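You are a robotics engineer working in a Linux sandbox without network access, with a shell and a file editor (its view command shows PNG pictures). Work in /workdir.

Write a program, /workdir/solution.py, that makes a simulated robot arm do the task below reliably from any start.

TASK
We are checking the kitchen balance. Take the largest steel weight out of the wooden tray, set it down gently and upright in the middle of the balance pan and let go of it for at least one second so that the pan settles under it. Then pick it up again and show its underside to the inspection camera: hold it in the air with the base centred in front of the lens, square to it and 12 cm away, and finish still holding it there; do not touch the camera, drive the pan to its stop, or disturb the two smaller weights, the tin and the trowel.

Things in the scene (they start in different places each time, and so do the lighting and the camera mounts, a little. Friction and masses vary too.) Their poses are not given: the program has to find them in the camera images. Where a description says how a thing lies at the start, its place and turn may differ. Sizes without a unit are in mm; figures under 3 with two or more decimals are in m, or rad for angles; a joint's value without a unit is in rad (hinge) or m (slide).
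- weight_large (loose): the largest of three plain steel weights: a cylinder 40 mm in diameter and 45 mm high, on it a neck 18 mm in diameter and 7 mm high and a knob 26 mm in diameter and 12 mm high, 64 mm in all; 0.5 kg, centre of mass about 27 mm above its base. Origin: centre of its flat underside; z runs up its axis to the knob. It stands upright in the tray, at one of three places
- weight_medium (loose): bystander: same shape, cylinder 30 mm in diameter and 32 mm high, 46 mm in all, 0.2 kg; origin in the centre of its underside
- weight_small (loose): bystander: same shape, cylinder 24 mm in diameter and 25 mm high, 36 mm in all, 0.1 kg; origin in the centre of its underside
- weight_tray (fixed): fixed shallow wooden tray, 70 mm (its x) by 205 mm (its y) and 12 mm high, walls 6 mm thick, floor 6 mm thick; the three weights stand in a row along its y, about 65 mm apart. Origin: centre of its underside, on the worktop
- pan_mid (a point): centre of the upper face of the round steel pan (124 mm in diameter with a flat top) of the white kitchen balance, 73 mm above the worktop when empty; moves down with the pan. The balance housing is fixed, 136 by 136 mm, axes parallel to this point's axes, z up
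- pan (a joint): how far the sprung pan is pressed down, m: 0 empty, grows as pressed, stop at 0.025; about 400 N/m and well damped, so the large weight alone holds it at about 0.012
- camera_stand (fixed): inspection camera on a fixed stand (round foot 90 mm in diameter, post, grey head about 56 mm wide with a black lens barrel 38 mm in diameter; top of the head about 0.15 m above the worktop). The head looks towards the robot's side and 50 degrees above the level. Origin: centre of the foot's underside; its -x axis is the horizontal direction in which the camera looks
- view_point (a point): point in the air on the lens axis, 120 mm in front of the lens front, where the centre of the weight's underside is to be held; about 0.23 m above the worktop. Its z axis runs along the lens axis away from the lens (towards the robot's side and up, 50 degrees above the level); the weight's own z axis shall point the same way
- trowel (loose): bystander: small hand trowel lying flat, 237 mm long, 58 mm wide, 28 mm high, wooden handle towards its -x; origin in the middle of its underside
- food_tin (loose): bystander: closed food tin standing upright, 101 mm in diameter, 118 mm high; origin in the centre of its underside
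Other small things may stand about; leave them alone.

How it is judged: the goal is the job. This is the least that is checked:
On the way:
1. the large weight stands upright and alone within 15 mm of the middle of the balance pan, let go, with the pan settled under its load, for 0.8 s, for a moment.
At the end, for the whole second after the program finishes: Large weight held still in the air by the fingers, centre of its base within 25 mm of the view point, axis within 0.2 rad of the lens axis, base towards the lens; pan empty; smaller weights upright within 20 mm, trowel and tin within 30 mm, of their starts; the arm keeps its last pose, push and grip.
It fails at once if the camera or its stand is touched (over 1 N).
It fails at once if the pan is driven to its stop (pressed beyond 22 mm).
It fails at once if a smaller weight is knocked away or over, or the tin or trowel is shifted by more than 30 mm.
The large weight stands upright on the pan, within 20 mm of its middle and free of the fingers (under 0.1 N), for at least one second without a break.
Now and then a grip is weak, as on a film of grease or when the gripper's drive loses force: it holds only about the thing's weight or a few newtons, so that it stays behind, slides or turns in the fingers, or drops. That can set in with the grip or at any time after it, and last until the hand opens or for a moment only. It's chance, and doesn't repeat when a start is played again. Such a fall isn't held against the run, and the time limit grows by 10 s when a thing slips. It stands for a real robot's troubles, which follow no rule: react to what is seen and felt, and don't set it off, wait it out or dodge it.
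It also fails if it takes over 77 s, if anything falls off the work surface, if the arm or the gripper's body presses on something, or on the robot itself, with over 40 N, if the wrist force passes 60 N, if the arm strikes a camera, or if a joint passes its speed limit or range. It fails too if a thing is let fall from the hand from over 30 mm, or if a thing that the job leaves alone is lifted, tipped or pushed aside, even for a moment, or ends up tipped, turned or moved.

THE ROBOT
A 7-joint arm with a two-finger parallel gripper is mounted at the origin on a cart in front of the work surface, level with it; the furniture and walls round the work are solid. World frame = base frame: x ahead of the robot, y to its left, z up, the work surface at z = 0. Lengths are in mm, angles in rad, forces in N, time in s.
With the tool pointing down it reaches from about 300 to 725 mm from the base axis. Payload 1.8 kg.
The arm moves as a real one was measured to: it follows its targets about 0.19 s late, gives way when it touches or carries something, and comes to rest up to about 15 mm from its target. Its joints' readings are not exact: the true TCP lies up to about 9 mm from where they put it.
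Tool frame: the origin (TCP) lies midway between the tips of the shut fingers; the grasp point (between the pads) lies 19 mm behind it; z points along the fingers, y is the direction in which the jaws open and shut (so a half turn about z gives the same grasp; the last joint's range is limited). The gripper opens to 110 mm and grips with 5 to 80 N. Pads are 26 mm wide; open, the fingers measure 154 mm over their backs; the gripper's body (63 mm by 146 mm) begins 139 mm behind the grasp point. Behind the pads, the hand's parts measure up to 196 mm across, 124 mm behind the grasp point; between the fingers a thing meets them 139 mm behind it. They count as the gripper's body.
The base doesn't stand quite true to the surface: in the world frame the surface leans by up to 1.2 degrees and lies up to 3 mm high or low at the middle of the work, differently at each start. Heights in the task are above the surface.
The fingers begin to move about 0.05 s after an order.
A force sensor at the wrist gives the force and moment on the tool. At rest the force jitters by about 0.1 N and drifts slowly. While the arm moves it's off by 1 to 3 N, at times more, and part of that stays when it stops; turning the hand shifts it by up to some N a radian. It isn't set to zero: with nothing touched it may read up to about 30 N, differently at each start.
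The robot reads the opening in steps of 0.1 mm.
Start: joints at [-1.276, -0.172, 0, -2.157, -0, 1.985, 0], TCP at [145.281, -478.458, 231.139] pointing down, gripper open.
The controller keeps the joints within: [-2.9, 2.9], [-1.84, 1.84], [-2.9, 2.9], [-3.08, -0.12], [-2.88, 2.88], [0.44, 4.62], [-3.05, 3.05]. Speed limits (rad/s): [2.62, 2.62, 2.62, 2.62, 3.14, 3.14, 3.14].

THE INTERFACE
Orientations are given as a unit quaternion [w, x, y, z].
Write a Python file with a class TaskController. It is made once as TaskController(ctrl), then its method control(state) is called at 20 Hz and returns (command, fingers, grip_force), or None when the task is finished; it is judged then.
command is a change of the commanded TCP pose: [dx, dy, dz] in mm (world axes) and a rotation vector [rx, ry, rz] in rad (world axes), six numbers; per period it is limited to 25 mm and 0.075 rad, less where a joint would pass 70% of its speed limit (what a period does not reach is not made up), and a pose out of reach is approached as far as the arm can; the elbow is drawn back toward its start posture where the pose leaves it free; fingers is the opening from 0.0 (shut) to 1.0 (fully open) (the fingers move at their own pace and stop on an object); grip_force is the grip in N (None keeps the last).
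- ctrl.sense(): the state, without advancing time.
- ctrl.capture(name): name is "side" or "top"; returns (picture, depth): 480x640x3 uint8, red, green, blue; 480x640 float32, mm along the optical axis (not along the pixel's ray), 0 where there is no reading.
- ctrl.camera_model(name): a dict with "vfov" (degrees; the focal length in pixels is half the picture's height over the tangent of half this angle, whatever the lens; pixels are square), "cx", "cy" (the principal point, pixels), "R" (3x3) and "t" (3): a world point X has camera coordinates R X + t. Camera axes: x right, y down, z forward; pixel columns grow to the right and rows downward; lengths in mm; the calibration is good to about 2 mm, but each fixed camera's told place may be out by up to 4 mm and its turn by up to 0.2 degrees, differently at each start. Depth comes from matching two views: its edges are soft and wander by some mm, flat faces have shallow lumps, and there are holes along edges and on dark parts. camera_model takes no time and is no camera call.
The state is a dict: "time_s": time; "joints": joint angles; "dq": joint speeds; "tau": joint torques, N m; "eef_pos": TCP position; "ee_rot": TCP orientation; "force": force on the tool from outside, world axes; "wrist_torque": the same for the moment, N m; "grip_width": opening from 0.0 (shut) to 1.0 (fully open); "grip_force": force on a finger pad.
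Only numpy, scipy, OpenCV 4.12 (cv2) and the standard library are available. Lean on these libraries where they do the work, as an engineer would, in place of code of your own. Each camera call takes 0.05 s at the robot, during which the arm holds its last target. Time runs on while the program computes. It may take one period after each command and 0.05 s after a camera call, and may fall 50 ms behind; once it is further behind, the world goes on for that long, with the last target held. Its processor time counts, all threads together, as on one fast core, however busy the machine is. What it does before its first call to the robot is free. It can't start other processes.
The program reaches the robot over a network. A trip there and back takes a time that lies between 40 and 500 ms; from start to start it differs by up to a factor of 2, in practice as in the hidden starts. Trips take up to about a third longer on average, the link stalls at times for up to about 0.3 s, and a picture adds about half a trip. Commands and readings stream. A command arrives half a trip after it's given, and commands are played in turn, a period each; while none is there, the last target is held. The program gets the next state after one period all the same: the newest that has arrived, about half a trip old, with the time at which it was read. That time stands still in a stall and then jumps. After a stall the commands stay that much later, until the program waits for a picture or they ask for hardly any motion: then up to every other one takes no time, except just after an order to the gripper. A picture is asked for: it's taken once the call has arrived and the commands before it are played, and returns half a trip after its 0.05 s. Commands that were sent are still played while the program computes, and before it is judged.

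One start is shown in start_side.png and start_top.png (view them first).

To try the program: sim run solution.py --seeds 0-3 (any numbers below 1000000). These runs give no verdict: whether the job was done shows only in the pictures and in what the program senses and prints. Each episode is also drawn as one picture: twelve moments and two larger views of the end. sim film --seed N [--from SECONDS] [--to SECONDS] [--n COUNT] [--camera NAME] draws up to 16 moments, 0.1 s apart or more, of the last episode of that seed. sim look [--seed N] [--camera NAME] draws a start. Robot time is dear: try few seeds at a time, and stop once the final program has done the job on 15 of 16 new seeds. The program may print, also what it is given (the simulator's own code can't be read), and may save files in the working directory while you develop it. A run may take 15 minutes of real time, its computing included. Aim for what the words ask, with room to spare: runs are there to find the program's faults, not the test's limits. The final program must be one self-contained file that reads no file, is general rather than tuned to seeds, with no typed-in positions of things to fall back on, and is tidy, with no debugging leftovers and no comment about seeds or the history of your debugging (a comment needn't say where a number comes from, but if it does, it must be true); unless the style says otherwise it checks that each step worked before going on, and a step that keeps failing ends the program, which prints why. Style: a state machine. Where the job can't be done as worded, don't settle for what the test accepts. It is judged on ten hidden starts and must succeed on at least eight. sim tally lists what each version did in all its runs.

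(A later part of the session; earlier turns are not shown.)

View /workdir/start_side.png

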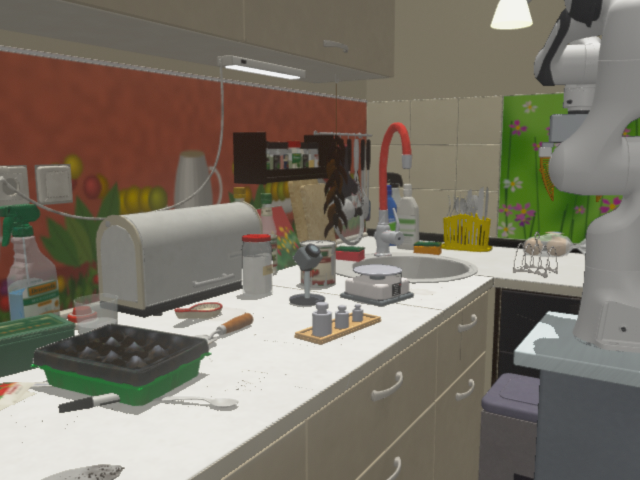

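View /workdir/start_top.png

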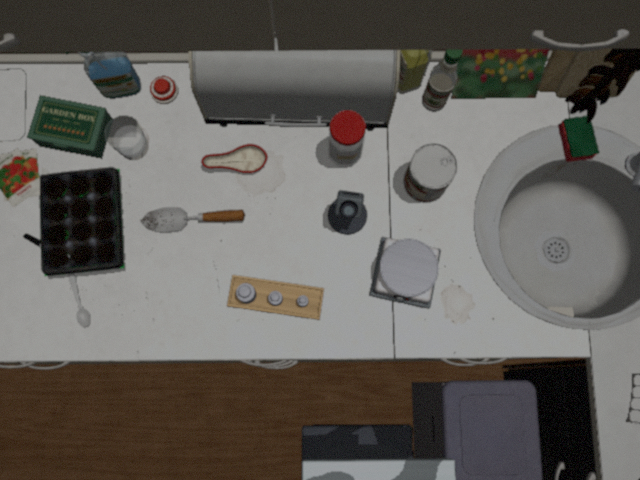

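```bash
cd /workdir && cat -n solution.py | sed -n 1,620p
```

```bash
cd /workdir && cat -n solution.py | sed -n 620,1230p
```

```text
     1	"""Weigh the large steel weight on the balance, then show its base to the inspection camera.
     2	
     3	Lengths are in mm, angles in rad, forces in N. Everything seen is kept in the top camera's
     4	version of the world frame. The side camera is tied to it at the inspection lens, and the arm
     5	by finding its fingers in the pictures.
     6	"""
     7	from collections import Counter, deque
     8	from dataclasses import dataclass
     9	from enum import Enum, auto
    10	
    11	import cv2
    12	import numpy as np
    13	from scipy import ndimage
    14	from scipy.spatial import ConvexHull, cKDTree
    15	from scipy.spatial.transform import Rotation
    16	
    17	PERIOD = 0.05
    18	UP = np.array([0.0, 0.0, 1.0])
    19	VERTICAL = np.outer(UP, UP)
    20	TOOL_Y = np.array([0.0, 1.0, 0.0])
    21	
    22	# The things.
    23	WEIGHT_PARTS = ((20.0, 0.0, 45.0), (13.0, 52.0, 64.0))  # body and knob: radius, from, to
    24	WEIGHT_RADIUS, WEIGHT_HEIGHT, WEIGHT_LOAD = 20.0, 64.0, 4.9
    25	PAN_RADIUS, PAN_HEIGHT, PAN_SINK = 62.0, 73.0, 12.0
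    26	TRAY_SIZE, TRAY_FLOOR = (70.0, 205.0), 6.0
    27	LENS_HEIGHT, LENS_ELEVATION, VIEW_DISTANCE = 138.0, np.radians(50.0), 120.0
    28	HEAD_REAR, HEAD_REAR_DROP, HEAD_HALF_WIDTH = 49.0, 30.0, 27.0  # rear top edge, from the lens
    29	
    30	# The robot.
    31	LINKS = ((0, 333, 0), (0, 0, -1), (0, 316, 1), (82.5, 0, 1),
    32	         (-82.5, 384, -1), (0, 0, 1), (88, 0, 1))  # modified DH: a, d, twist in quarter turns
    33	TOOL_LENGTH = 348.3
    34	JOINT_RANGE = np.array([[-2.9, 2.9], [-1.84, 1.84], [-2.9, 2.9], [-3.08, -0.12],
    35	                        [-2.88, 2.88], [0.44, 4.62], [-3.05, 3.05]])
    36	JOINT_SPEED = 0.52 * np.array([2.62] * 4 + [3.14] * 3)  # the controller cuts off at 70%
    37	FINGER = np.array([[0.0, 11.5, 0.0], [-35.0, 12.2, 18.0], [-75.0, 13.0, 32.0],
    38	                   [-116.5, 13.0, 38.0]])  # sections: tool z, half width, thickness
    39	FULL_OPENING, ARM_DELAY, SAG = 110.0, 0.24, 9.0
    40	
    41	# How the job is done.
    42	OPENING, GRIP_FORCE = 72.0, 45.0
    43	HOLDING_WIDTH = (33.0, 43.0)  # opening while the pads are on the weight's body
    44	EMPTY_WIDTH = 10.0
    45	TIP_HEIGHT = 13.0             # finger tips above the base of the upright weight
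    46	WAY_IN, WAY_OUT = 105.0, 85.0  # straight stretches into and out of a grasp
    47	CARRY_GAP = 26.0              # base above the pan while carrying
    48	LOOK_RADIUS, TRAVEL_HEIGHT = 325.0, 190.0
    49	FREE_SPEED, CARRY_SPEED, APPROACH_SPEED, TURN_SPEED = 420.0, 260.0, 110.0, 1.3
    50	BUMP_FORCE = 12.0
    51	
    52	
    53	class Failure(Exception):
    54	    """The job can't go on."""
    55	
    56	
    57	class Slip(Exception):
    58	    """The weight is no longer held as it was taken."""
    59	
    60	
    61	class Bump(Exception):
    62	    """The hand met something it shouldn't have."""
    63	
    64	
    65	# ---------------------------------------------------------------- geometry
    66	
    67	def unit(v):
    68	    return v / np.linalg.norm(v)
    69	
    70	
    71	def heading(angle):
    72	    return np.array([np.cos(angle), np.sin(angle), 0.0])
    73	
    74	
    75	def azimuth(v):
    76	    return np.arctan2(v[..., 1], v[..., 0])
    77	
    78	
    79	def wrap(angle):
    80	    return (angle + np.pi) % (2 * np.pi) - np.pi
    81	
    82	
    83	def swing(a, b):
    84	    """The least rotation that takes direction a to direction b."""
    85	    return Rotation.align_vectors([b], [a])[0]
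    86	
    87	
    88	def pointing_down(yaw):
    89	    return Rotation.from_rotvec(np.multiply.outer(yaw, UP)) * Rotation.from_rotvec([np.pi, 0, 0])
    90	
    91	
    92	def ring(radius, count):
    93	    angles = np.linspace(0, 2 * np.pi, count, endpoint=False)
    94	    return radius * np.c_[np.cos(angles), np.sin(angles)]
    95	
    96	
    97	def grid(*ranges):
    98	    return np.stack(np.meshgrid(*ranges), -1).reshape(-1, len(ranges))
    99	
   100	
   101	def steps(reach, step):
   102	    return np.arange(-reach, reach + step / 2, step)
   103	
   104	
   105	def best_point(score, start, reach):
   106	    """Coarse-to-fine search for the 2D point near `start` with the highest score."""
   107	    for reach, step in ((reach, reach / 14), (reach / 10, reach / 70)):
   108	        tries = start + grid(steps(reach, step), steps(reach, step))
   109	        scores = score(tries)
   110	        start = tries[np.argmax(scores)]
   111	    return start, scores.max()
   112	
   113	
   114	@dataclass
   115	class Pose:
   116	    pos: np.ndarray
   117	    rot: Rotation
   118	
   119	    def moved(self, shift):
   120	        return Pose(self.pos + shift, self.rot)
   121	
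   122	    def backed_off(self, distance):
   123	        return self.moved(-distance * self.rot.apply(UP))
   124	
   125	    def attitude(self):
   126	        """Yaw, counted on from the arm's azimuth so that the last joint never wraps, and tilt."""
   127	        tilt = swing(-UP, self.rot.apply(UP))
   128	        yaw = azimuth((tilt.inv() * self.rot).apply([1.0, 0.0, 0.0]))
   129	        return azimuth(self.pos) + wrap(yaw - azimuth(self.pos)), tilt.as_rotvec()
   130	
   131	
   132	@dataclass
   133	class Weight:
   134	    """Centre of the base and direction to the knob, in the world or in the tool frame."""
   135	    base: np.ndarray
   136	    axis: np.ndarray
   137	
   138	    def point(self, height):
   139	        return self.base + np.multiply.outer(height, self.axis)
   140	
   141	    def in_world(self, tool):
   142	        return Weight(tool.pos + tool.rot.apply(self.base), tool.rot.apply(self.axis))
   143	
   144	    def in_tool(self, tool):
   145	        back = tool.rot.inv()
   146	        return Weight(back.apply(self.base - tool.pos), back.apply(self.axis))
   147	
   148	    def differs(self, other):
   149	        """How far the base and the axis are from another pose's."""
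   150	        return (np.linalg.norm(self.base - other.base),
   151	                np.arccos(np.clip(self.axis @ other.axis, -1, 1)))
   152	
   153	    def upright(self):
   154	        return self.axis[2] > 0.9
   155	
   156	
   157	@dataclass
   158	class Table:
   159	    """The worktop's plane: it leans by `slope` and has z = 0 at `middle`."""
   160	    slope: np.ndarray
   161	    middle: np.ndarray
   162	
   163	    @property
   164	    def normal(self):
   165	        return unit(np.r_[-self.slope, 1.0])
   166	
   167	    def at(self, xy, height=0.0):
   168	        xy = xy[..., :2]
   169	        z = (xy - self.middle[:2]) @ self.slope + height
   170	        return np.concatenate([xy, z[..., None]], axis=-1)
   171	
   172	    def under(self, view, mask, height):
   173	        """x, y where the rays of the masked pixels cross the given height."""
   174	        rays = view.rays[mask]
   175	        gap = (self.at(view.eye, height) - view.eye) @ self.normal
   176	        return (view.eye + rays * (gap / (rays @ self.normal))[:, None])[:, :2]
   177	
   178	
   179	# ---------------------------------------------------------------- seeing
   180	
   181	class View:
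   182	    """A camera's picture and depth. A scene point X shows where the model puts X + shift."""
   183	
   184	    def __init__(self, frames, model, shift=(0.0, 0.0, 0.0)):
   185	        self.rgb = np.mean([picture for picture, _ in frames], axis=0, dtype=np.float32)
   186	        self.grey = cv2.cvtColor(self.rgb, cv2.COLOR_RGB2GRAY)
   187	        depths = np.array([depth for _, depth in frames])
   188	        self.depth = depths.sum(0) / np.maximum((depths > 0).sum(0, dtype=np.float32), 1)
   189	        self.valid = self.depth > 0
   190	        self.R = np.asarray(model["R"])
   191	        self.eye = -np.asarray(model["t"]) @ self.R - shift
   192	        self.focal = 0.5 * self.depth.shape[0] / np.tan(np.radians(model["vfov"]) / 2)
   193	        self.centre = np.array([model["cx"], model["cy"]])
   194	
   195	    def distance(self, points):
   196	        return (points - self.eye) @ self.R[2]
   197	
   198	    def project(self, points):
   199	        c = (points - self.eye) @ self.R.T
   200	        return c[..., :2] / c[..., 2:] * self.focal + self.centre
   201	
   202	    def image_shifts(self, point, shifts):
   203	        return self.project(point + shifts) - self.project(point)
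   204	
   205	    def across(self, point):
   206	        """Two unit vectors square to the line of sight to `point`."""
   207	        sight = unit(point - self.eye)
   208	        first = unit(np.cross(self.R[1], sight))
   209	        return np.array([first, np.cross(sight, first)])
   210	
   211	    def brightness(self, points):
   212	        return sample(self.grey, self.project(points))
   213	
   214	    def warmth(self):
   215	        """How strongly orange each pixel is."""
   216	        red, green, blue = cv2.split(self.rgb)
   217	        return (red - blue) / (red + blue + 10) * ((green > 0.5 * red) & (green < 0.9 * red))
   218	
   219	    def measure_heights(self):
   220	        """Fit the worktop in the depth; sets points and height, returns slope and middle."""
   221	        v, u = np.indices(self.depth.shape)
   222	        self.rays = (np.dstack([u, v]) - self.centre) / self.focal @ self.R[:2] + self.R[2]
   223	        points = self.eye + self.rays * self.depth[..., None]
   224	        x, y, z = points.transpose(2, 0, 1)
   225	        self.in_reach = self.valid & (x > 300) & (np.hypot(x, y) < 850)
   226	        near = points[self.in_reach & (abs(z) < 25)][::3]
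   227	        design = np.c_[near[:, :2], np.ones(len(near))]
   228	        keep = np.ones(len(near), bool)
   229	        for band in (12, 8, 5, 4, 3, 3):
   230	            plane = np.linalg.lstsq(design[keep], near[keep, 2], rcond=None)[0]
   231	            keep = abs(near[:, 2] - design @ plane) < band
   232	        middle = near[keep].mean(0)
   233	        scale = self.eye[2] / (self.eye[2] - middle[2])  # the depth's own scale error
   234	        self.points = self.eye + (points - self.eye) * scale
   235	        self.height = z - plane[0] * x - plane[1] * y - plane[2]
   236	        self.worktop = self.in_reach & (abs(self.height) < 4)
   237	        return plane[:2], middle
   238	
   239	
   240	def sample(image, pixels):
   241	    return ndimage.map_coordinates(image, [pixels[..., 1], pixels[..., 0]], order=1, mode="nearest")
   242	
   243	
   244	def blobs(mask, least):
   245	    """The mask's connected parts of at least `least` pixels, pinholes filled."""
   246	    mask = cv2.morphologyEx(mask.astype(np.uint8), cv2.MORPH_CLOSE, np.ones((3, 3), np.uint8))
   247	    count, labels, stats, _ = cv2.connectedComponentsWithStats(mask)
   248	    return [labels == k for k in range(1, count) if stats[k, cv2.CC_STAT_AREA] >= least]
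   249	
   250	
   251	def outline(pixels, count):
   252	    """Evenly spaced points on the convex hull of `pixels`, and the outward normals there."""
   253	    hull = pixels[cv2.convexHull(pixels.astype(np.float32), returnPoints=False)[:, 0]]
   254	    sides = np.roll(hull, -1, axis=0) - hull
   255	    lengths = np.linalg.norm(sides, axis=1) + 1e-9
   256	    starts = np.r_[0, np.cumsum(lengths)]
   257	    along = np.linspace(0, starts[-1], count, endpoint=False)
   258	    k = np.searchsorted(starts, along, "right") - 1
   259	    tangents = sides[k] / lengths[k, None]
   260	    points = hull[k] + tangents * (along - starts[k])[:, None]
   261	    normals = tangents[:, ::-1] * [1, -1]
   262	    return points, normals * np.sign(np.sum((points - points.mean(0)) * normals))
   263	
   264	
   265	def find_pan(top, table):
   266	    """Centre of the empty pan: a disc of the right height and size, refined on its rim."""
   267	    def rim(centres):
   268	        inner, edge, outer = (
   269	            top.brightness(table.at(centres[:, None] + ring(PAN_RADIUS + d, 90), PAN_HEIGHT))
   270	            for d in (-3, 0, 3))
   271	        return np.sqrt(abs(inner - edge) + abs(edge - outer)).mean(1)
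   272	
   273	    for blob in blobs(top.in_reach & (abs(top.height - PAN_HEIGHT) < 9), 1500):
   274	        xy = table.under(top, blob, PAN_HEIGHT)
   275	        radii = np.linalg.norm(xy - xy.mean(0), axis=1)
   276	        if abs(1.5 * radii.mean() - PAN_RADIUS) < 8 and np.mean(radii < PAN_RADIUS) > 0.85:
   277	            return table.at(best_point(rim, xy.mean(0), 5.0)[0], PAN_HEIGHT)
   278	    raise Failure("the balance pan is not to be seen")
   279	
   280	
   281	def find_tray(top, table):
   282	    """The tray's centre and the direction of its length: the wood-coloured patch of its size."""
   283	    red, _, blue = (top.rgb / np.median(top.rgb[top.worktop], axis=0)).transpose(2, 0, 1)
   284	    warmth = (red - blue) / (red + blue + 0.05) * (top.in_reach & (abs(top.height) < 40))
   285	    boxes = [cv2.minAreaRect(table.under(top, blob, 10.0).astype(np.float32))
   286	             for level in (0.06, 0.1, 0.14, 0.18) for blob in blobs(warmth > level, 800)]
   287	    misfits = [abs(np.sort(size) - TRAY_SIZE).max() for _, size, _ in boxes]
   288	    if min(misfits, default=np.inf) > 20:
   289	        raise Failure("the tray is not to be seen")
   290	    centre, size, angle = boxes[np.argmin(misfits)]
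   291	    along = heading(np.radians(angle + (90 if size[1] > size[0] else 0)))
   292	    return table.at(np.array(centre), TRAY_FLOOR), along
   293	
   294	
   295	def glass_contrast(view, centres, axis):
   296	    """How well a bright disc in a black barrel, facing along `axis`, fits at each centre."""
   297	    face = swing(UP, axis).as_matrix().T[:2]
   298	    glass, barrel = (view.brightness(centres[:, None] + spots @ face)
   299	                     for spots in (np.r_[ring(4, 8), ring(8, 16)], ring(15, 32)))
   300	    return glass.mean(1) - glass.std(1) - np.median(barrel, axis=1)
   301	
   302	
   303	def find_lens(top, table):
   304	    """Centre of the lens front and the direction in which the lens looks."""
   305	    white = np.median(top.grey[top.worktop])
   306	    heads = top.in_reach & (abs(top.height - LENS_HEIGHT) < 30) & (top.grey < 0.7 * white)
   307	    fits = [best_point(lambda xy: glass_contrast(top, table.at(xy, LENS_HEIGHT), UP),
   308	                       table.under(top, blob, LENS_HEIGHT).mean(0), 25.0)
   309	            for blob in blobs(heads, 250)]
   310	    xy, contrast = max(fits, key=lambda fit: fit[1], default=(None, 0.0))
   311	    if contrast < 0.08 * white:
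   312	        raise Failure("the inspection camera's lens is not to be seen")
   313	    lens = table.at(xy, LENS_HEIGHT)
   314	
   315	    def head_edges(angle):
   316	        back, left = heading(angle), heading(angle + np.pi / 2)
   317	        rear = lens + HEAD_REAR * back - HEAD_REAR_DROP * UP
   318	        ridge = rear + np.outer(np.linspace(5, 24, 8), 1.6 * UP - back)
   319	        points = np.r_[rear + np.outer(np.linspace(-20, 20, 16), left),
< truncated lines 320-356 >
...6	    typical = np.percentile(sample(warmth, view.project(tool.pos + tool.rot.apply(inside))), 75)
   357	    if typical < 0.2:
   358	        return None
   359	    orange = np.clip((warmth / typical - 0.3) / 0.6, 0, 1)
   360	
   361	    def fit(shifts):
   362	        moved = points + view.image_shifts(tool.pos, shifts @ across)[:, None]
   363	        return sum((sample(orange, moved - d * normals) - sample(orange, moved + d * normals)).mean(1)
   364	                   for d in (0.7, 1.5)) / 2
   365	
   366	    shift, score = best_point(fit, np.zeros(2), 20.0)
   367	    return shift @ across if score > 0.18 else None
   368	
   369	
   370	def covered(pixels, spots):
   371	    """Which of `spots` lie in the convex hull of `pixels`."""
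   372	    sides = ConvexHull(pixels).equations
   373	    return np.all(spots @ sides[:, :2].T + sides[:, 2] < 0, axis=1)
   374	
   375	
   376	def silhouette(view, weight):
   377	    """The pixels that the weight would cover."""
   378	    face = swing(UP, weight.axis).as_matrix().T[:2]
   379	    parts = [view.project(np.concatenate([weight.point(h) + ring(radius - 0.5, 16) @ face
   380	                                          for h in ends])) for radius, *ends in WEIGHT_PARTS]
   381	    spots = view.project(weight.point(WEIGHT_HEIGHT / 2)) + grid(steps(30, 1.0), steps(30, 1.0))
   382	    return spots[covered(parts[0], spots) | covered(parts[1], spots)]
   383	
   384	
   385	def fit_silhouette(view, evidence, guess, pivot, turns, shifts):
   386	    """The best of `guess` turned about its middle and shifted, and its score (1 at most).
   387	
   388	    `evidence` is +1 where a pixel speaks for the weight and -1 where it speaks against it.
   389	    """
   390	    middle, area, fits = guess.point(WEIGHT_HEIGHT / 2), len(silhouette(view, guess)), []
   391	    moves = view.image_shifts(middle, shifts)[:, None]
   392	    for turn in turns:
   393	        axis = Rotation.from_rotvec(turn * pivot).apply(guess.axis)
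   394	        turned = Weight(middle - WEIGHT_HEIGHT / 2 * axis, axis)
   395	        scores = sample(evidence, silhouette(view, turned) + moves).sum(1) / area
   396	        scores -= 0.001 * np.linalg.norm(shifts, axis=1) + 0.05 * abs(turn)
   397	        fits.append((Weight(turned.base + shifts[np.argmax(scores)], axis), scores.max()))
   398	    return max(fits, key=lambda fit: fit[1])
   399	
   400	
   401	def held_evidence(view, first, tool, opening):
   402	    """Evidence for the held weight: grey, new since the `first` view, and as near as the hand."""
   403	    behind = view.depth - view.distance(tool.pos)
   404	    far = view.valid & ((behind > 70) | (first.valid & (view.depth > first.depth - 25)))
   405	    near = view.valid & ~far
   406	    new = np.maximum(np.clip(abs(view.rgb - first.rgb).sum(2) / 30 - 0.3, 0, 1),
   407	                     ndimage.binary_erosion(near, iterations=2))
   408	    grey = np.clip(2 - np.ptp(view.rgb, axis=2) / (0.22 * view.grey + 4), 0, 1)
   409	    evidence = 2 * np.minimum(new, grey) * ~ndimage.binary_erosion(far) - 1
   410	    # Shadows make things close behind look new, so there only the depth can speak for the weight.
   411	    close_behind = ndimage.binary_dilation(
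   412	        first.valid & (first.depth < view.distance(tool.pos) + 130), iterations=4)
   413	    evidence[close_behind & (evidence > 0) & ~(view.valid & (abs(behind + 15) < 45) & near)] = 0
   414	    hidden = (view.valid & (behind < -90)).astype(np.uint8)
   415	    nearer = min(finger_corners(tool, opening), key=lambda c: np.linalg.norm(c.mean(0) - view.eye))
   416	    cv2.fillConvexPoly(hidden, cv2.convexHull(np.round(16 * view.project(nearer)).astype(np.int32)),
   417	                       1, shift=4)
   418	    return evidence * (1 - hidden)
   419	
   420	
   421	def find_held_weight(view, first, tool, opening, hold):
   422	    """The weight's pose in the tool frame, last known as `hold`; None if it doesn't show.
   423	
   424	    One view shows well how far it has slid along its axis. A move across the pads or a turn shows
   425	    only if the camera looks somewhat along the jaws, and is believed only if it fits clearly better.
   426	    """
   427	    last, pivot = hold.in_world(tool), tool.rot.apply(TOOL_Y)
   428	    evidence = held_evidence(view, first, tool, opening)
   429	    plane = np.array([-last.axis, np.cross(pivot, last.axis)])
   430	    best, score = fit_silhouette(view, evidence, last, pivot, [0.0],
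   431	                                 grid(np.arange(-10, 40, 0.5), [0.0]) @ plane)
   432	    if abs(unit(tool.pos - view.eye) @ pivot) > 0.25 and score > 0:
   433	        shifts = grid(steps(8, 2), steps(15, 1.5)) @ plane
   434	        shifted, shifted_score = fit_silhouette(view, evidence, best, pivot, [0.0], shifts)
   435	        turned, turned_score = fit_silhouette(view, evidence, best, pivot, steps(0.8, 0.1), shifts)
   436	        if turned_score > shifted_score + 0.04:
   437	            best, score = turned, turned_score
   438	        elif shifted_score > score + 0.08:
   439	            best, score = shifted, shifted_score
   440	    return best.in_tool(tool) if score > 0.25 else None
   441	
   442	
   443	def refine_standing(top, guess):
   444	    """Refine a standing weight's place in the top view.
   445	
   446	    Its shoulder and knob are bright discs with darker rims, and it is less yellow than the tray;
   447	    a shadow's edge is neither.
   448	    """
   449	    red, _, blue = cv2.split(top.rgb)
   450	    yellow = (red - blue) / (red + blue + 10)
   451	    around = np.c_[ring(1.0, 48), np.zeros(48)]
   452	
   453	    def fit(shifts):
   454	        bases = guess.base + np.c_[shifts, np.zeros(len(shifts))][:, None]
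   455	        score = 0.0
   456	        for radius, _, height in WEIGHT_PARTS:
   457	            face, rim = (top.brightness(bases + (height - 1) * guess.axis + r * around)
   458	                         for r in (radius - 3.5, radius))
   459	            score += np.tanh((face - rim) / 15).mean(1)
   460	        inner, outer = (sample(yellow, top.project(bases + 25 * guess.axis + r * around))
   461	                        for r in (WEIGHT_RADIUS - 3, WEIGHT_RADIUS + 3))
   462	        return score + 4 * (outer - inner).mean(1)
   463	
   464	    shift, score = best_point(fit, np.zeros(2), 7.0)
   465	    return Weight(guess.base + np.r_[shift, 0.0], guess.axis), score
   466	
   467	
   468	def refine_lying(top, rise, centre):
   469	    """A lying weight's pose from `rise`, the height that is new in the top view."""
   470	    evidence = np.clip((rise - 17) / 8, -1, 1) * top.valid
   471	    shifts = grid(steps(6, 1.5), steps(6, 1.5), [0.0])
   472	    guesses = [Weight(centre - 27 * heading(a), heading(a)) for a in np.arange(8) * np.pi / 4]
   473	    return max((fit_silhouette(top, evidence, guess, UP, steps(0.4, 0.1), shifts)
   474	                for guess in guesses), key=lambda fit: fit[1])
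   475	
   476	
   477	class Scene:
   478	    """What the first pictures show."""
   479	
   480	    def __init__(self, top, side):
   481	        (top_slope, middle), (side_slope, _) = top.measure_heights(), side.measure_heights()
   482	        self.table = table = Table((top_slope + side_slope) / 2, middle)
   483	        self.top, self.side = top, side
   484	        self.pan = find_pan(top, table)
   485	        self.tray, self.tray_along = find_tray(top, table)
   486	        lens, lens_axis = find_lens(top, table)
   487	        self.view_pose = Weight(lens + VIEW_DISTANCE * lens_axis, lens_axis)
   488	        pan_rim = table.at(self.pan[:2] + ring(PAN_RADIUS, 48), PAN_HEIGHT)
   489	        self.side_shift = side_camera_shift(side, lens, lens_axis, pan_rim)
   490	        self.first_weight = self._tallest_in_tray(top)
   491	        self.front_edge = np.percentile(top.points[top.worktop][:, 0], 1)
   492	
   493	        on_weight = np.linalg.norm((top.points - self.first_weight.base)[..., :2], axis=-1) < 36
   494	        holes = ndimage.distance_transform_edt(~top.valid, return_distances=False, return_indices=True)
   495	        self.ground = np.where(on_weight, TRAY_FLOOR, top.height)[tuple(holes)]
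   496	        things = (top.valid & (self.ground > 22) & (self.ground < 1000)
   497	                  & (top.points[..., 0] > self.front_edge))
   498	        self.obstacles = cKDTree(top.points[::2, ::2][things[::2, ::2]])
   499	
   500	    def in_tray(self, points):
   501	        offset = points - self.tray
   502	        return ((abs(offset @ self.tray_along) < TRAY_SIZE[1] / 2)
   503	                & (abs(offset @ np.cross(UP, self.tray_along)) < TRAY_SIZE[0] / 2))
   504	
   505	    def _tallest_in_tray(self, top):
   506	        tall = blobs(top.valid & self.in_tray(top.points) & (top.height > 40), 100)
   507	        if not tall:
   508	            raise Failure("the large weight is not in the tray")
   509	        blob = max(tall, key=np.sum) & top.valid
   510	        base = self.table.at(top.points[blob].mean(0), TRAY_FLOOR)
   511	        return refine_standing(top, Weight(base, self.table.normal))[0]
   512	
   513	    def off_pan_middle(self, point):
   514	        return np.linalg.norm((point - self.pan)[..., :2], axis=-1)
   515	
   516	    def pan_sink(self, top):
   517	        radius = self.off_pan_middle(top.points)
   518	        rim = top.valid & (radius > 36) & (radius < 52)
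   519	        return np.median((self.ground - top.height)[rim])
   520	
   521	    def find_weight(self, top):
   522	        """The large weight wherever it has come to rest, or None: it is what is new in the depth."""
   523	        arm = ndimage.binary_dilation(top.valid & (top.height > 170), iterations=3)
   524	        new = top.in_reach & ~arm & (top.height - self.ground > 18)
   525	        fits = []
   526	        for blob in blobs(ndimage.binary_opening(new, iterations=2), 130):
   527	            if np.any(ndimage.binary_dilation(blob, iterations=2) & arm):
   528	                continue
   529	            blob &= top.valid
   530	            centre = top.points[blob].mean(0)
   531	            on_pan = self.off_pan_middle(centre) < PAN_RADIUS
   532	            floor = PAN_HEIGHT - PAN_SINK if on_pan else np.median(self.ground[blob])
   533	            height = np.percentile(top.height[blob], 95) - floor
   534	            if blob.sum() > 900 or not 30 < height < 80:
   535	                continue
   536	            if height > 52:
   537	                guess = Weight(self.table.at(centre, floor), self.table.normal)
   538	                fits.append(refine_standing(top, guess))
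   539	            else:
   540	                centre = self.table.at(centre, max(floor, floor + height - 42) + WEIGHT_RADIUS)
   541	                fits.append(refine_lying(top, top.height - self.ground + on_pan * PAN_SINK, centre))
   542	        return max(fits, key=lambda fit: fit[1])[0] if fits else None
   543	
   544	
   545	# ---------------------------------------------------------------- planning
   546	
   547	def joint_frames(joints):
   548	    frames, frame = [], np.eye(4)
   549	    for (a, d, twist), angle in zip(LINKS, joints):
   550	        c, s, ct, st = np.cos(angle), np.sin(angle), 1 - abs(twist), twist
   551	        frame = frame @ [[c, -s, 0, a], [s * ct, c * ct, -st, -d * st],
   552	                         [s * st, c * st, ct, d * ct], [0, 0, 0, 1]]
   553	        frames.append(frame)
   554	    return np.array(frames)
   555	
   556	
   557	def solve_joints(pos, rot, joints):
   558	    """Joints for a pose near the given joints, and the wrist's place; None if out of reach."""
   559	    for _ in range(12):
   560	        frames = joint_frames(joints)
   561	        axes, origins = frames[:, :3, 2], frames[:, :3, 3]
   562	        tcp = origins[-1] + TOOL_LENGTH * axes[-1]
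   563	        error = np.r_[(pos - tcp) / 500, cv2.Rodrigues(rot @ frames[-1, :3, :3].T)[0][:, 0]]
   564	        if np.linalg.norm(error) < 0.004:
   565	            return joints, origins[5]
   566	        jacobian = np.c_[np.cross(axes, tcp - origins) / 500, axes].T
   567	        joints = joints + jacobian.T @ np.linalg.solve(jacobian @ jacobian.T + 1e-3 * np.eye(6), error)
   568	    return None
   569	
   570	
   571	def path(start, goal, detour, progress):
   572	    """Positions and rotations on the way from start to goal, bowed out by `detour`."""
   573	    (yaw0, tilt0), (yaw1, tilt1) = start.attitude(), goal.attitude()
   574	    positions = (start.pos + np.outer(progress, goal.pos - start.pos)
   575	                 + np.outer(np.sin(np.pi * progress), detour))
   576	    tilts = Rotation.from_rotvec(tilt0 + np.outer(progress, tilt1 - tilt0))
   577	    return positions, tilts * pointing_down(yaw0 + progress * (yaw1 - yaw0))
   578	
   579	
   580	@dataclass
   581	class Route:
   582	    goal: Pose
   583	    detour: np.ndarray
   584	    least_time: float  # that the joints need
   585	    last_joints: np.ndarray
   586	
   587	
   588	class Planner:
   589	    """Chooses goal poses and detours that keep the hand clear of the things and within reach."""
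   590	
   591	    DETOURS = grid([0.0, -40, -80, -130, 60, 140], [0.0], [0.0, 40, 90, 150])
   592	    MARGIN = 25.0
   593	
   594	    def __init__(self, scene):
   595	        self.scene = scene
   596	
   597	    @staticmethod
   598	    def spheres(hold):
   599	        """Centres in the tool frame and radii of spheres that stand for the hand and its load."""
   600	        opening = OPENING if hold is None else 2 * WEIGHT_RADIUS
   601	        z = np.array([-10.0, -30, -50, -70, -95, -120, -145])
   602	        half = np.interp(-z, -FINGER[:, 0], FINGER[:, 2]) / 2
   603	        finger = np.c_[0 * z, opening / 2 + half, z, np.maximum(half, 8) + 4]
   604	        body = [[0, y, z, 40] for y in (-42, 0, 42) for z in (-190, -240)]
   605	        wrist = [[0, 0, -300, 85], [0, 0, -370, 60], [0, 0, -430, 60]]
   606	        load = [] if hold is None else [[*hold.point(22.0), WEIGHT_RADIUS]]
   607	        spheres = np.array([*finger, *(finger * [1, -1, 1, 1]), *body, *wrist, *load])
   608	        return spheres[:, :3], spheres[:, 3]
   609	
   610	    def crowding(self, positions, rotations, hold, floor=0.0):
   611	        """A cost for how near the hand comes to things higher than `floor`, and to the worktop."""
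   612	        centres, radii = self.spheres(hold)
   613	        turns = rotations.as_matrix().reshape(-1, 3, 3).transpose(0, 2, 1)
   614	        centres = positions[:, None] + centres @ turns
   615	        obstacles = self.scene.obstacles
   616	        gaps, nearest = obstacles.query(centres, distance_upper_bound=120.0)
   617	        gaps[obstacles.data[nearest % obstacles.n, 2] < floor] = np.inf
   618	        gaps = np.minimum(gaps, centres[..., 2] + 20) - radii
   619	        return 5000 * np.sum(np.maximum(0, 1 - gaps / self.MARGIN) ** 4)
   620
```

```text
   620	
   621	    def joint_path(self, positions, rotations, joints):
   622	        """The joints along the given poses, starting with `joints`; None if one is out of reach."""
   623	        way = [joints]
   624	        for pos, rot in zip(positions, rotations.as_matrix()):
   625	            solved = solve_joints(pos, rot, way[-1])
   626	            if solved is None:
   627	                return None
   628	            joints, wrist = solved
   629	            if (np.any(joints < JOINT_RANGE[:, 0] + 0.1) or np.any(joints > JOINT_RANGE[:, 1] - 0.1)
   630	                    or np.hypot(*wrist[:2]) < 190 or wrist[2] < 160
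   631	                    or self.scene.obstacles.query(wrist)[0] < 130):
   632	                return None
   633	            way.append(joints)
   634	        return np.array(way)
   635	
   636	    def route(self, start, goal, joints, hold):
   637	        """The best way to `goal`, or None if the arm can't get there."""
   638	        progress = np.linspace(0, 1, 21)[1:]
   639	        straight, rotations = path(start, goal, np.zeros(3), progress)
   640	        ways = [straight + np.outer(np.sin(np.pi * progress), d) for d in self.DETOURS]
   641	
   642	        def cost(k):
   643	            cramped = np.maximum(0, 380 - np.hypot(*ways[k][:, :2].T)).sum()
   644	            overboard = np.maximum(0, self.scene.front_edge + 90 - ways[k][:, 0]).sum()
   645	            return (self.crowding(ways[k], rotations, hold) + np.linalg.norm(self.DETOURS[k])
   646	                    + cramped + (0 if hold is None else overboard))
   647	
   648	        for k in sorted(range(len(ways)), key=cost)[:3]:
   649	            way = self.joint_path(ways[k][1::2], rotations[1::2], joints)
   650	            if way is not None:
   651	                least_time = 10 * np.max(abs(np.diff(way[1:], axis=0)) / JOINT_SPEED)
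   652	                return Route(goal, self.DETOURS[k], least_time, way[-1])
   653	        return None
   654	
   655	    def choose(self, start, options, joints, hold, way_in=0.0):
   656	        """The route to the best of the (pose, dislike) options, to `way_in` short of the pose."""
   657	        start_yaw = start.attitude()[0] - azimuth(start.pos)
   658	
   659	        def line_in(goal):
   660	            return (np.array([goal.backed_off(d).pos for d in np.linspace(way_in, 0, 3)]),
   661	                    Rotation.concatenate([goal.rot] * 3))
   662	
   663	        def cost(option):
   664	            goal, dislike = option
   665	            wrist_turn = abs(goal.attitude()[0] - azimuth(goal.pos) - start_yaw)
   666	            return dislike + 20 * wrist_turn + self.crowding(*line_in(goal), hold, goal.pos[2] + 8)
   667	
   668	        for goal, _ in sorted(options, key=cost):
   669	            route = self.route(start, goal.backed_off(way_in), joints, hold)
   670	            if route and self.joint_path(*line_in(goal), route.last_joints) is not None:
   671	                return route
   672	        raise Failure("the arm can't reach the pose that is needed")
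   673	
   674	
   675	def spins(axis):
   676	    return Rotation.from_rotvec(np.outer(np.arange(24) * np.pi / 12, axis))
   677	
   678	
   679	def grasp_options(weight, jaws):
   680	    """Grasps of the body: from above with the jaws near `jaws`, or aslant if the weight lies."""
   681	    if weight.upright():
   682	        first = swing(UP, weight.axis) * pointing_down(azimuth(jaws) + np.pi / 2)
   683	        rotations = spins(weight.axis) * first
   684	        return [(Pose(weight.point(TIP_HEIGHT), rot), 600 * (1 - (rot.apply(TOOL_Y) @ jaws) ** 2))
   685	                for rot in rotations]
   686	    options = []
   687	    for slant in (0.75, 0.6, 0.45, 0.3):
   688	        lean = Rotation.from_rotvec(slant * np.cross(UP, weight.axis))
   689	        for flip, dislike in ((np.pi, 0.0), (0.0, 100.0)):  # the first suits the view point better
   690	            rot = lean * pointing_down(azimuth(weight.axis) + flip)
   691	            tool = Pose(weight.point(25.0) + 9 * rot.apply(UP), rot)
   692	            options.append((tool, dislike + 1500 * (0.75 - slant)))
   693	    return options
   694	
   695	
   696	def look_options(tool, eye, margin):
   697	    """Poses near the base that keep the wrist `margin` off the line of sight to where `tool` is."""
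   698	    wrist_yaw = np.clip(tool.attitude()[0] - azimuth(tool.pos), -2.4, 2.4)
   699	    sight, options = unit(tool.pos * [1, 1, 0] - eye), []
   700	    for angle in np.arange(-1.2, 1.0, 0.1):
   701	        pose = Pose(LOOK_RADIUS * heading(angle) + TRAVEL_HEIGHT * UP, pointing_down(angle + wrist_yaw))
   702	        gap = min(np.linalg.norm(np.cross(pose.backed_off(d).pos - eye, sight)) for d in (300, 500))
   703	        options.append((pose, np.linalg.norm(pose.pos - tool.pos) + 20 * max(0, margin - gap)))
   704	    return options
   705	
   706	
   707	def holding_options(hold, target, jaws, eye):
   708	    """Tool poses that put the held weight at `target`.
   709	
   710	    Best with the jaws along `jaws`, the hand upright, and the weight in sight of `eye`.
   711	    """
   712	    flat, sight = unit(jaws - (jaws @ target.axis) * target.axis), unit(target.base - eye)
   713	    first = Rotation.align_vectors([target.axis, flat], [hold.axis, TOOL_Y], [np.inf, 1])[0]
   714	    options = []
   715	    for rot in spins(target.axis) * first:
   716	        _, y, z = rot.as_matrix().T
   717	        dislike = 300 * (1 - (y @ flat) ** 2) + 1500 * z[2] + 600 * max(0.0, z @ sight)
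   718	        options.append((Pose(target.base - rot.apply(hold.base), rot), dislike))
   719	    return options
   720	
   721	
   722	# ---------------------------------------------------------------- moving
   723	
   724	class Arm:
   725	    """Streams the arm along a reference and trims away what its friction and sag leave.
   726	
   727	    The motions are generators that yield one command per period.
   728	    """
   729	
   730	    def __init__(self, state):
   731	        self.offset = np.zeros(3)  # from the joints' idea of the TCP to the cameras'
   732	        self.state, self.fresh = state, True
   733	        self.recent = deque([state], maxlen=6)
   734	        self.reference = self.sent = self.read()
   735	        self.trim, self.turn_trim = np.zeros(3), np.zeros(3)
   736	        self.history = deque([self.reference] * 60, maxlen=60)
   737	        self.delay = 0.6           # from a command to seeing its result, s
   738	        self.idle = 0.0            # how long the reference has stood still, s
   739	        self.opening = FULL_OPENING
   740	        self.least_width = 0.0     # below this the fingers have lost what they held
   741	
   742	    def update(self, state):
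   743	        self.fresh = state["time_s"] > self.state["time_s"]
   744	        self.state = state
   745	        if self.fresh:
   746	            self.recent.append(state)
   747	
   748	    def read(self):
   749	        return Pose(np.array(self.state["eef_pos"]),
   750	                    Rotation.from_quat(np.roll(self.state["ee_rot"], -1)))
   751	
   752	    @property
   753	    def pose(self):
   754	        return self.read().moved(self.offset)
   755	
   756	    @property
   757	    def target(self):
   758	        return self.reference.moved(self.offset)
   759	
   760	    @property
   761	    def width(self):
   762	        return self.state["grip_width"] * FULL_OPENING
   763	
   764	    def grip_is_weak(self):
   765	        return self.state["grip_force"] < 0.9 * GRIP_FORCE
   766	
   767	    def force(self, count=3):
   768	        return np.mean([s["force"] for s in list(self.recent)[-count:]], axis=0)
   769	
   770	    def velocity(self):
   771	        old, new = self.recent[max(0, len(self.recent) - 4)], self.recent[-1]
   772	        return (new["eef_pos"] - old["eef_pos"]) / max(new["time_s"] - old["time_s"], PERIOD)
   773	
   774	    def start_from_here(self, drop=0.0):
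   775	        """Take the present place, less `drop`, as the reference, without moving."""
   776	        pos = self.read().pos - drop * UP
   777	        self.trim = self.sent.pos - pos
   778	        self.reference = Pose(pos, self.reference.rot)
   779	        self.history.extend([self.reference] * self.history.maxlen)
   780	
   781	    def _servo(self, axes):
   782	        """Integrate the error along `axes`, a projection matrix."""
   783	        now = self.read()
   784	        due = self.history[-min(round(self.delay / PERIOD), self.history.maxlen)]
   785	        error = axes @ (due.pos - now.pos)
   786	        velocity = axes @ self.velocity()
   787	        if np.linalg.norm(velocity) > 25:  # it is still on its way
   788	            error -= (error @ unit(velocity)) * unit(velocity)
   789	        gain = 0.6 * PERIOD / self.delay
   790	        self.trim = np.clip(self.trim + gain * np.clip(error, -9, 9), -30, 30)
   791	        turn = (due.rot * now.rot.inv()).as_rotvec()
   792	        self.turn_trim += gain * np.clip(turn - np.clip(turn, -0.035, 0.035), -0.05, 0.05)
   793	
   794	    def step(self, servo=None):
   795	        """One period at the present reference, trimming along the axes `servo` if given."""
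   796	        if servo is not None and self.fresh:
   797	            self._servo(servo)
   798	        self.idle = self.idle + PERIOD if self.reference is self.history[-1] else 0.0
   799	        self.history.append(self.reference)
   800	        last = self.sent
   801	        self.sent = Pose(self.reference.pos + self.trim,
   802	                         Rotation.from_rotvec(self.turn_trim) * self.reference.rot)
   803	        yield np.r_[self.sent.pos - last.pos, (self.sent.rot * last.rot.inv()).as_rotvec()]
   804	        if self.width < self.least_width:
   805	            raise Slip(f"the fingers have closed to {self.width:.0f} mm")
   806	
   807	    def wait(self, seconds):
   808	        for _ in range(round(seconds / PERIOD)):
   809	            yield from self.step()
   810	
   811	    def guard(self, tare, limit):
   812	        if np.linalg.norm(self.force() - tare) > limit:
   813	            raise Bump("the wrist felt a push")
   814	
   815	    def move(self, goal, speed, detour=(0.0, 0.0, 0.0), least_time=0.0, limit=BUMP_FORCE,
   816	             stop=lambda: False):
   817	        """Go to `goal` at an even pace, with a ramp at each end, or until `stop()`."""
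   818	        start, goal = self.reference, goal.moved(-self.offset)
   819	        positions, rotations = path(start, goal, detour, np.linspace(0, 1, 21))
   820	        stride = np.linalg.norm(np.diff(positions, axis=0), axis=1).max()
   821	        turn = (rotations[1:] * rotations[:-1].inv()).magnitude().max()
   822	        duration = max(20 * stride / speed, 20 * turn / TURN_SPEED, least_time)
   823	        rate = np.convolve(np.ones(int(duration / PERIOD) + 1), np.hanning(11))
   824	        tare, rest_trim = self.force(), SAG * UP * (self.least_width > 0)
   825	        for pos, rot in zip(*path(start, goal, detour, np.cumsum(rate) / rate.sum())):
   826	            if stop():
   827	                return
   828	            # What friction needed at one place is of no use at the next.
   829	            fading = min(1.0, np.linalg.norm(pos - self.reference.pos) / 60)
   830	            self.trim = self.trim + fading * (rest_trim - self.trim)
   831	            self.reference = Pose(pos, rot)
   832	            yield from self.step()
   833	            self.guard(tare, limit + 5 * (rot * start.rot.inv()).magnitude())
   834	
   835	    def advance(self, direction, distance, speed, stop):
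   836	        """Go straight on for `distance` or until `stop()`, slowly while the hand is off the line.
   837	
   838	        The joints' friction stays the same while they keep moving, so the trim can take it out.
   839	        """
   840	        sideways = np.eye(3) - np.outer(direction, direction)
   841	        while distance > 0 and not stop():
   842	            off = np.linalg.norm(sideways @ (self.reference.pos - self.read().pos))
   843	            pace = speed * np.interp(off, [2.5, 7.0], [1.0, 0.3]) * np.interp(distance, [0, 15], [0.4, 1])
   844	            stride = min(distance, pace * PERIOD) if self.fresh else 0.0
   845	            self.reference, distance = self.reference.moved(stride * direction), distance - stride
   846	            yield from self.step(sideways)
   847	
   848	    def settle(self, tolerance=None, axes=np.eye(3)):
   849	        """Wait for the arm to rest, trimmed to within `tolerance` along `axes` if one is given."""
   850	        tare = self.force()
   851	        for _ in range(round((self.delay + 2.0) / PERIOD)):
   852	            arrived = self.idle >= self.delay - 0.1
   853	            close = tolerance is None or np.linalg.norm(
   854	                axes @ (self.reference.pos - self.read().pos)) < tolerance
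   855	            if arrived and close and self.fresh and np.linalg.norm(self.velocity()) < 8:
   856	                return
   857	            yield from self.step(axes if arrived and not close else None)
   858	            if tolerance is not None:
   859	                self.guard(tare, BUMP_FORCE)
   860	
   861	    def make_up_lost_motion(self):
   862	        """At rest in free space: send again what the controller cut off the commands."""
   863	        now = self.read()
   864	        shift, turn = self.reference.pos - now.pos, (self.reference.rot * now.rot.inv()).as_rotvec()
   865	        if np.linalg.norm(shift) > 16 or np.linalg.norm(turn) > 0.09:
   866	            for _ in range(10):
   867	                self.sent = Pose(self.sent.pos - shift / 10,
   868	                                 Rotation.from_rotvec(-turn / 10) * self.sent.rot)
   869	                yield from self.step()
   870	            self.idle = 0.0
   871	            yield from self.settle()
   872	
   873	    def set_fingers(self, opening):
   874	        """Move the fingers gently and wait until they have stopped."""
   875	        for self.opening in np.linspace(self.width, opening, 7)[1:]:
   876	            yield from self.step()
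   877	        yield from self.wait(self.delay - 0.1)
   878	        for _ in range(30):
   879	            widths = [s["grip_width"] * FULL_OPENING for s in list(self.recent)[-3:]]
   880	            arrived = abs(self.width - opening) < 3 or self.state["grip_force"] > 5
   881	            if np.ptp(widths) < 0.5 and arrived:
   882	                return
   883	            yield from self.step()
   884	
   885	
   886	# ---------------------------------------------------------------- the job
   887	
   888	class State(Enum):
   889	    SURVEY = auto()     # find the things
   890	    CALIBRATE = auto()  # find the fingers, above the tray
   891	    APPROACH = auto()   # put the open fingers round the weight's body
   892	    GRIP = auto()       # close them
   893	    LIFT = auto()       # raise the weight and see that it came along
< truncated lines 275-305 >
...ommand = next(self.machine, None)
   925	        if command is None:
   926	            return None
   927	        return command, self.arm.opening / FULL_OPENING, GRIP_FORCE
   928	
   929	    def run(self):
   930	        """The state machine. Each state is a generator of commands that returns the next state."""
   931	        handlers = {
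   932	            State.SURVEY: self.survey, State.CALIBRATE: self.calibrate,
   933	            State.APPROACH: self.approach, State.GRIP: self.grip, State.LIFT: self.lift,
   934	            State.REGRIP: self.regrip, State.CARRY: self.carry, State.SET_DOWN: self.set_down,
   935	            State.RELEASE: self.release, State.LOCATE: self.locate, State.SHOW: self.show,
   936	            State.INSPECT: self.inspect, State.RECOVER: self.recover}
   937	        state, visits = State.SURVEY, Counter()
   938	        while state is not State.DONE:
   939	            visits[state] += 1
   940	            try:
   941	                if visits[state] > self.MOST_VISITS:
   942	                    raise Failure("the step keeps failing")
   943	                state = yield from handlers[state]()
   944	            except (Slip, Bump) as trouble:
   945	                self.say(f"{state.name}: {trouble}")
   946	                state = State.RECOVER
   947	            except Failure as failure:
   948	                self.say(f"giving up in {state.name}: {failure}")
   949	                return
   950	
   951	    def say(self, text):
   952	        print(f"{self.arm.state['time_s']:5.1f} s  {text}")
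   953	
   954	    # ---- shared steps
   955	
   956	    def look(self, name, count=1):
   957	        frames = [self.ctrl.capture(name) for _ in range(count)]
   958	        self.arm.update(self.ctrl.sense())
   959	        shift = self.scene.side_shift if self.scene and name == "side" else np.zeros(3)
   960	        return View(frames, self.ctrl.camera_model(name), shift)
   961	
   962	    def find_hand(self, *views):
   963	        """Correct the arm's offset by where the fingers show; False if a view doesn't have them."""
   964	        tool = self.arm.pose
   965	        shifts = [find_fingers(view, tool, self.arm.width) for view in views]
   966	        if any(shift is None for shift in shifts):
   967	            return False
   968	        planes = [view.across(tool.pos) for view in views]
   969	        design = np.vstack(planes + [0.1 * np.eye(3)])
   970	        wanted = np.concatenate([plane @ shift for plane, shift in zip(planes, shifts)] + [np.zeros(3)])
   971	        self.arm.offset = self.arm.offset + np.linalg.lstsq(design, wanted, rcond=None)[0]
   972	        return True
   973	
   974	    def check_hold(self, tolerance=9.0):
   975	        """Measure the weight in the fingers; False if it has moved in them."""
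   976	        for name, first in (("side", self.scene.side), ("top", self.scene.top)):
   977	            view = self.look(name)
   978	            hold = self.find_hand(view) and find_held_weight(view, first, self.arm.pose,
   979	                                                             self.arm.width, self.hold)
   980	            if hold:
   981	                break
   982	        else:
   983	            self.say("neither camera shows the held weight: going by the fingers' opening")
   984	            return True
   985	        (slide, turn), self.hold = hold.differs(self.hold), hold
   986	        if slide > tolerance or turn > 0.15:
   987	            self.say(f"the weight has moved in the fingers by {slide:.0f} mm and {turn:.2f} rad")
   988	            return False
   989	        return True
   990	
   991	    def plan(self, options, way_in=0.0):
   992	        return self.planner.choose(self.arm.target, options, self.arm.state["joints"], self.hold, way_in)
   993	
   994	    def travel(self, route):
   995	        speed = FREE_SPEED if self.hold is None else CARRY_SPEED
   996	        yield from self.arm.move(route.goal, speed, route.detour, route.least_time)
   997	
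   998	    def arrive(self, route):
   999	        yield from self.travel(route)
  1000	        yield from self.arm.settle()
  1001	        yield from self.arm.make_up_lost_motion()
  1002	
  1003	    def bring_weight_to(self, target, jaws):
  1004	        yield from self.arrive(self.plan(holding_options(self.hold, target, jaws, self.scene.side.eye)))
  1005	
  1006	    def shift_weight_to(self, target):
  1007	        """Make the small move that takes the held weight to `target`."""
  1008	        tool = self.arm.target
  1009	        rot = swing(self.hold.in_world(tool).axis, target.axis) * tool.rot
  1010	        yield from self.arm.move(Pose(target.base - rot.apply(self.hold.base), rot), APPROACH_SPEED)
  1011	
  1012	    def plan_grasp(self):
  1013	        in_tray = self.scene.in_tray(self.weight.base)
  1014	        jaws = np.cross(UP, self.scene.tray_along) if in_tray else self.lens_heading()
  1015	        return self.plan(grasp_options(self.weight, jaws), WAY_IN)
  1016	
  1017	    def lens_heading(self):
  1018	        return heading(azimuth(self.scene.view_pose.axis))
  1019	
  1020	    def reach_in(self):
  1021	        """Go straight along the fingers to the grasp."""
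  1022	        tare, inward = self.arm.force(5), self.grasp.rot.apply(UP)
  1023	        distance = (self.grasp.pos - self.arm.target.pos) @ inward
  1024	        yield from self.arm.advance(inward, distance, 75.0, stop=lambda: self.arm.guard(tare, 7.0))
  1025	        yield from self.arm.settle(3.0)
  1026	
  1027	    def lower(self, distance, force):
  1028	        """Lower the weight gently by `distance`, or until the wrist's upward force passes `force`."""
  1029	        speed = min(28.0, 10.0 / self.arm.delay)
  1030	        yield from self.arm.advance(-UP, distance, speed, stop=lambda: self.arm.force(2)[2] > force)
  1031	        yield from self.arm.settle()
  1032	
  1033	    def open_hand(self):
  1034	        self.arm.least_width, self.hold = 0.0, None
  1035	        yield from self.arm.set_fingers(OPENING)
  1036	        if self.arm.width < OPENING - 10:
  1037	            raise Failure("the fingers don't open")
  1038	        self.arm.start_from_here()
  1039	
  1040	    # ---- states
  1041	
  1042	    def survey(self):
  1043	        began = self.arm.state["time_s"]
  1044	        top, side = self.look("top", 2), self.look("side")
  1045	        trip = ((self.arm.state["time_s"] - began) / 3 - PERIOD) / 1.5  # a picture takes 1.5 trips
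  1046	        self.arm.delay = ARM_DELAY + 1.3 * np.clip(trip, 0.04, 0.5)
  1047	        self.scene = Scene(top, side)
  1048	        self.planner = Planner(self.scene)
  1049	        self.weight = self.scene.first_weight
  1050	        self.arm.opening = OPENING
  1051	        yield from self.arm.step()
  1052	        return State.CALIBRATE
  1053	
  1054	    def calibrate(self):
  1055	        """Lean the hand out of the top camera's line of sight, so that both cameras see the fingers."""
  1056	        grasp = self.plan_grasp().goal
  1057	        pos, jaws = self.scene.table.at(grasp.pos, TRAVEL_HEIGHT), grasp.rot.apply(TOOL_Y)
  1058	        slant = np.arcsin(np.cross(-UP, unit(pos - self.scene.top.eye)) @ jaws)
  1059	        for lean in sorted((slant + 0.6, slant - 0.6), key=abs):
  1060	            pose = Pose(pos, Rotation.from_rotvec(lean * jaws) * grasp.rot)
  1061	            route = self.planner.route(self.arm.target, pose, self.arm.state["joints"], None)
  1062	            if route is None:
  1063	                continue
  1064	            yield from self.arrive(route)
  1065	            if self.find_hand(self.look("top"), self.look("side")):
  1066	                return State.APPROACH
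  1067	        self.say("the fingers don't show in both cameras at once: going by the side camera")
  1068	        return State.APPROACH
  1069	
  1070	    def approach(self):
  1071	        route = self.plan_grasp()
  1072	        self.grasp = route.goal.backed_off(-WAY_IN)
  1073	        yield from self.arrive(route)
  1074	        self.find_hand(self.look("side"))
  1075	        yield from self.arm.move(self.grasp.backed_off(WAY_IN - 15), APPROACH_SPEED)
  1076	        yield from self.reach_in()
  1077	        return State.GRIP
  1078	
  1079	    def grip(self):
  1080	        self.empty_force = self.arm.force(4)[2]
  1081	        yield from self.arm.set_fingers(0.0)
  1082	        if not HOLDING_WIDTH[0] < self.arm.width < HOLDING_WIDTH[1]:
  1083	            self.say(f"the grasp missed: the fingers stopped at {self.arm.width:.0f} mm")
  1084	            return State.RELEASE
  1085	        seen = self.weight.in_tool(self.arm.pose)
  1086	        self.hold = Weight(seen.base * [1, 0, 1], unit(seen.axis * [1, 0, 1]))  # the jaws centre it
  1087	        self.arm.least_width = HOLDING_WIDTH[0]
  1088	        return State.LIFT
  1089	
  1090	    def lift(self):
  1091	        arm = self.arm
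  1092	
  1093	        def weak_near_rest():
  1094	            return arm.grip_is_weak() and np.linalg.norm(arm.pose.pos - self.grasp.pos) < 12
  1095	
  1096	        base = self.hold.in_world(arm.pose).base
  1097	        goal = arm.pose.moved(max(self.scene.pan[2] + CARRY_GAP - base[2], 30.0) * UP)
  1098	        arm.start_from_here(SAG)
  1099	        yield from arm.move(goal, APPROACH_SPEED, limit=BUMP_FORCE + WEIGHT_LOAD, stop=weak_near_rest)
  1100	        if np.linalg.norm(arm.target.pos - goal.pos) > 1:
  1101	            self.say("the grip feels weak")
  1102	            return State.REGRIP
  1103	        yield from arm.settle(6.0, VERTICAL)
  1104	        firm = self.check_hold() and arm.width > HOLDING_WIDTH[0] and not arm.grip_is_weak()
  1105	        return State.SHOW if self.weighed and firm else State.CARRY
  1106	
  1107	    def regrip(self):
  1108	        yield from self.arm.settle()
  1109	        rise = self.arm.pose.pos[2] - self.grasp.pos[2]
  1110	        if rise > 5:
  1111	            yield from self.lower(rise + 2 * SAG, self.empty_force - 0.5 * WEIGHT_LOAD)
  1112	        if rise > 20:  # it may not stand where it stood
  1113	            return State.RELEASE
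  1114	        yield from self.open_hand()
  1115	        if np.linalg.norm(self.arm.pose.pos - self.grasp.pos) > 4:
  1116	            yield from self.arm.move(self.grasp, APPROACH_SPEED)
  1117	            yield from self.arm.settle(3.0)
  1118	        return State.GRIP
  1119	
  1120	    def carry(self):
  1121	        target = Weight(self.scene.pan + CARRY_GAP * UP, self.scene.table.normal)
  1122	        yield from self.bring_weight_to(target, self.lens_heading())
  1123	        yield from self.arm.settle(5.0, VERTICAL)
  1124	        self.check_hold()
  1125	        miss, tilt = self.hold.in_world(self.arm.target).differs(target)
  1126	        if miss > 6 or tilt > 0.1:
  1127	            yield from self.shift_weight_to(target)
  1128	            yield from self.arm.settle(5.0, VERTICAL)
  1129	        return State.SET_DOWN
  1130	
  1131	    def set_down(self):
  1132	        """Lower in strokes until the wrist is relieved of most of the weight."""
  1133	        tare = self.arm.force(5)[2]
  1134	        stroke, enough = CARRY_GAP + PAN_SINK + 2 * SAG, 0.5 * WEIGHT_LOAD
  1135	        for _ in range(5):
  1136	            yield from self.lower(stroke, tare + enough)
  1137	            borne = self.arm.force(4)[2] - tare
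  1138	            sunk = self.scene.pan[2] - self.hold.in_world(self.arm.pose).base[2]
  1139	            if borne > 0.7 * WEIGHT_LOAD or sunk > PAN_SINK + 1:
  1140	                self.placed = True
  1141	                return State.RELEASE
  1142	            stroke, enough = np.clip(3.5 * (WEIGHT_LOAD - borne), 2.0, 10.0), max(borne, 0) + 2.0
  1143	        raise Failure("the pan doesn't take the weight")
  1144	
  1145	    def release(self):
  1146	        yield from self.open_hand()
  1147	        here = self.arm.target
  1148	        back = here.backed_off(WAY_OUT).pos
  1149	        clear = Pose(np.r_[back[:2], here.pos[2] + WAY_OUT], here.rot)
  1150	        yield from self.arm.move(clear, 2 * APPROACH_SPEED, limit=3 * BUMP_FORCE)
  1151	        return State.LOCATE
  1152	
  1153	    def locate(self):
  1154	        left = self.arm.target
  1155	        for margin in (150.0, 330.0):
  1156	            yield from self.travel(self.plan(look_options(left, self.scene.top.eye, margin)))
  1157	            yield from self.arm.wait(ARM_DELAY)
  1158	            top = self.look("top")
  1159	            top.measure_heights()
  1160	            self.weight = self.scene.find_weight(top)
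  1161	            if self.weight is not None:
  1162	                break
  1163	        else:
  1164	            raise Failure("the large weight is not to be seen")
  1165	        if self.placed:
  1166	            off, sink = self.scene.off_pan_middle(self.weight.base), self.scene.pan_sink(top)
  1167	            good = self.weight.upright() and off < 12 and abs(sink - PAN_SINK) < 5
  1168	            self.placed, self.weighed = False, self.weighed or good
  1169	            self.say(f"{'weighed' if good else 'not well placed'}: {off:.1f} mm from the middle, "
  1170	                     f"pan down by {sink:.1f} mm")
  1171	        return State.APPROACH
  1172	
  1173	    def show(self):
  1174	        """With the jaws one above the other, gravity doesn't turn the weight between them."""
  1175	        yield from self.bring_weight_to(self.scene.view_pose, UP)
  1176	        yield from self.arm.settle(4.0)
  1177	        return State.INSPECT
  1178	
  1179	    def inspect(self):
  1180	        target = self.scene.view_pose
  1181	        if not self.check_hold() or self.arm.grip_is_weak():
  1182	            yield from self.arm.wait(0.3)
  1183	            sliding = not self.check_hold(tolerance=2.5)
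  1184	            if sliding and self.arm.state["time_s"] < self.LAST_RETURN:
  1185	                return State.CARRY
  1186	        yield from self.arm.step()
  1187	        miss, tilt = self.hold.in_world(self.arm.pose).differs(target)
  1188	        if miss > 8 or tilt > 0.08:
  1189	            yield from self.shift_weight_to(target)
  1190	            yield from self.arm.settle(4.0)
  1191	            return State.INSPECT
  1192	        self.say(f"showing the base: {miss:.1f} mm from the view point, {tilt:.2f} rad off the axis")
  1193	        return State.DONE
  1194	
  1195	    def recover(self):
  1196	        """Stop, and go on with the weight if it still hangs in the fingers, else without it."""
  1197	        self.arm.least_width = 0.0
  1198	        yield from self.arm.settle()
  1199	        if self.hold is None or self.arm.width < EMPTY_WIDTH:
  1200	            return State.RELEASE
  1201	        if self.arm.width < HOLDING_WIDTH[0]:  # the pads have caught the knob
  1202	            self.hold = Weight(np.array([0.0, 0.0, WEIGHT_HEIGHT - 18]), -UP)
  1203	        self.arm.least_width = self.arm.width - 5
  1204	        return State.LIFT
```

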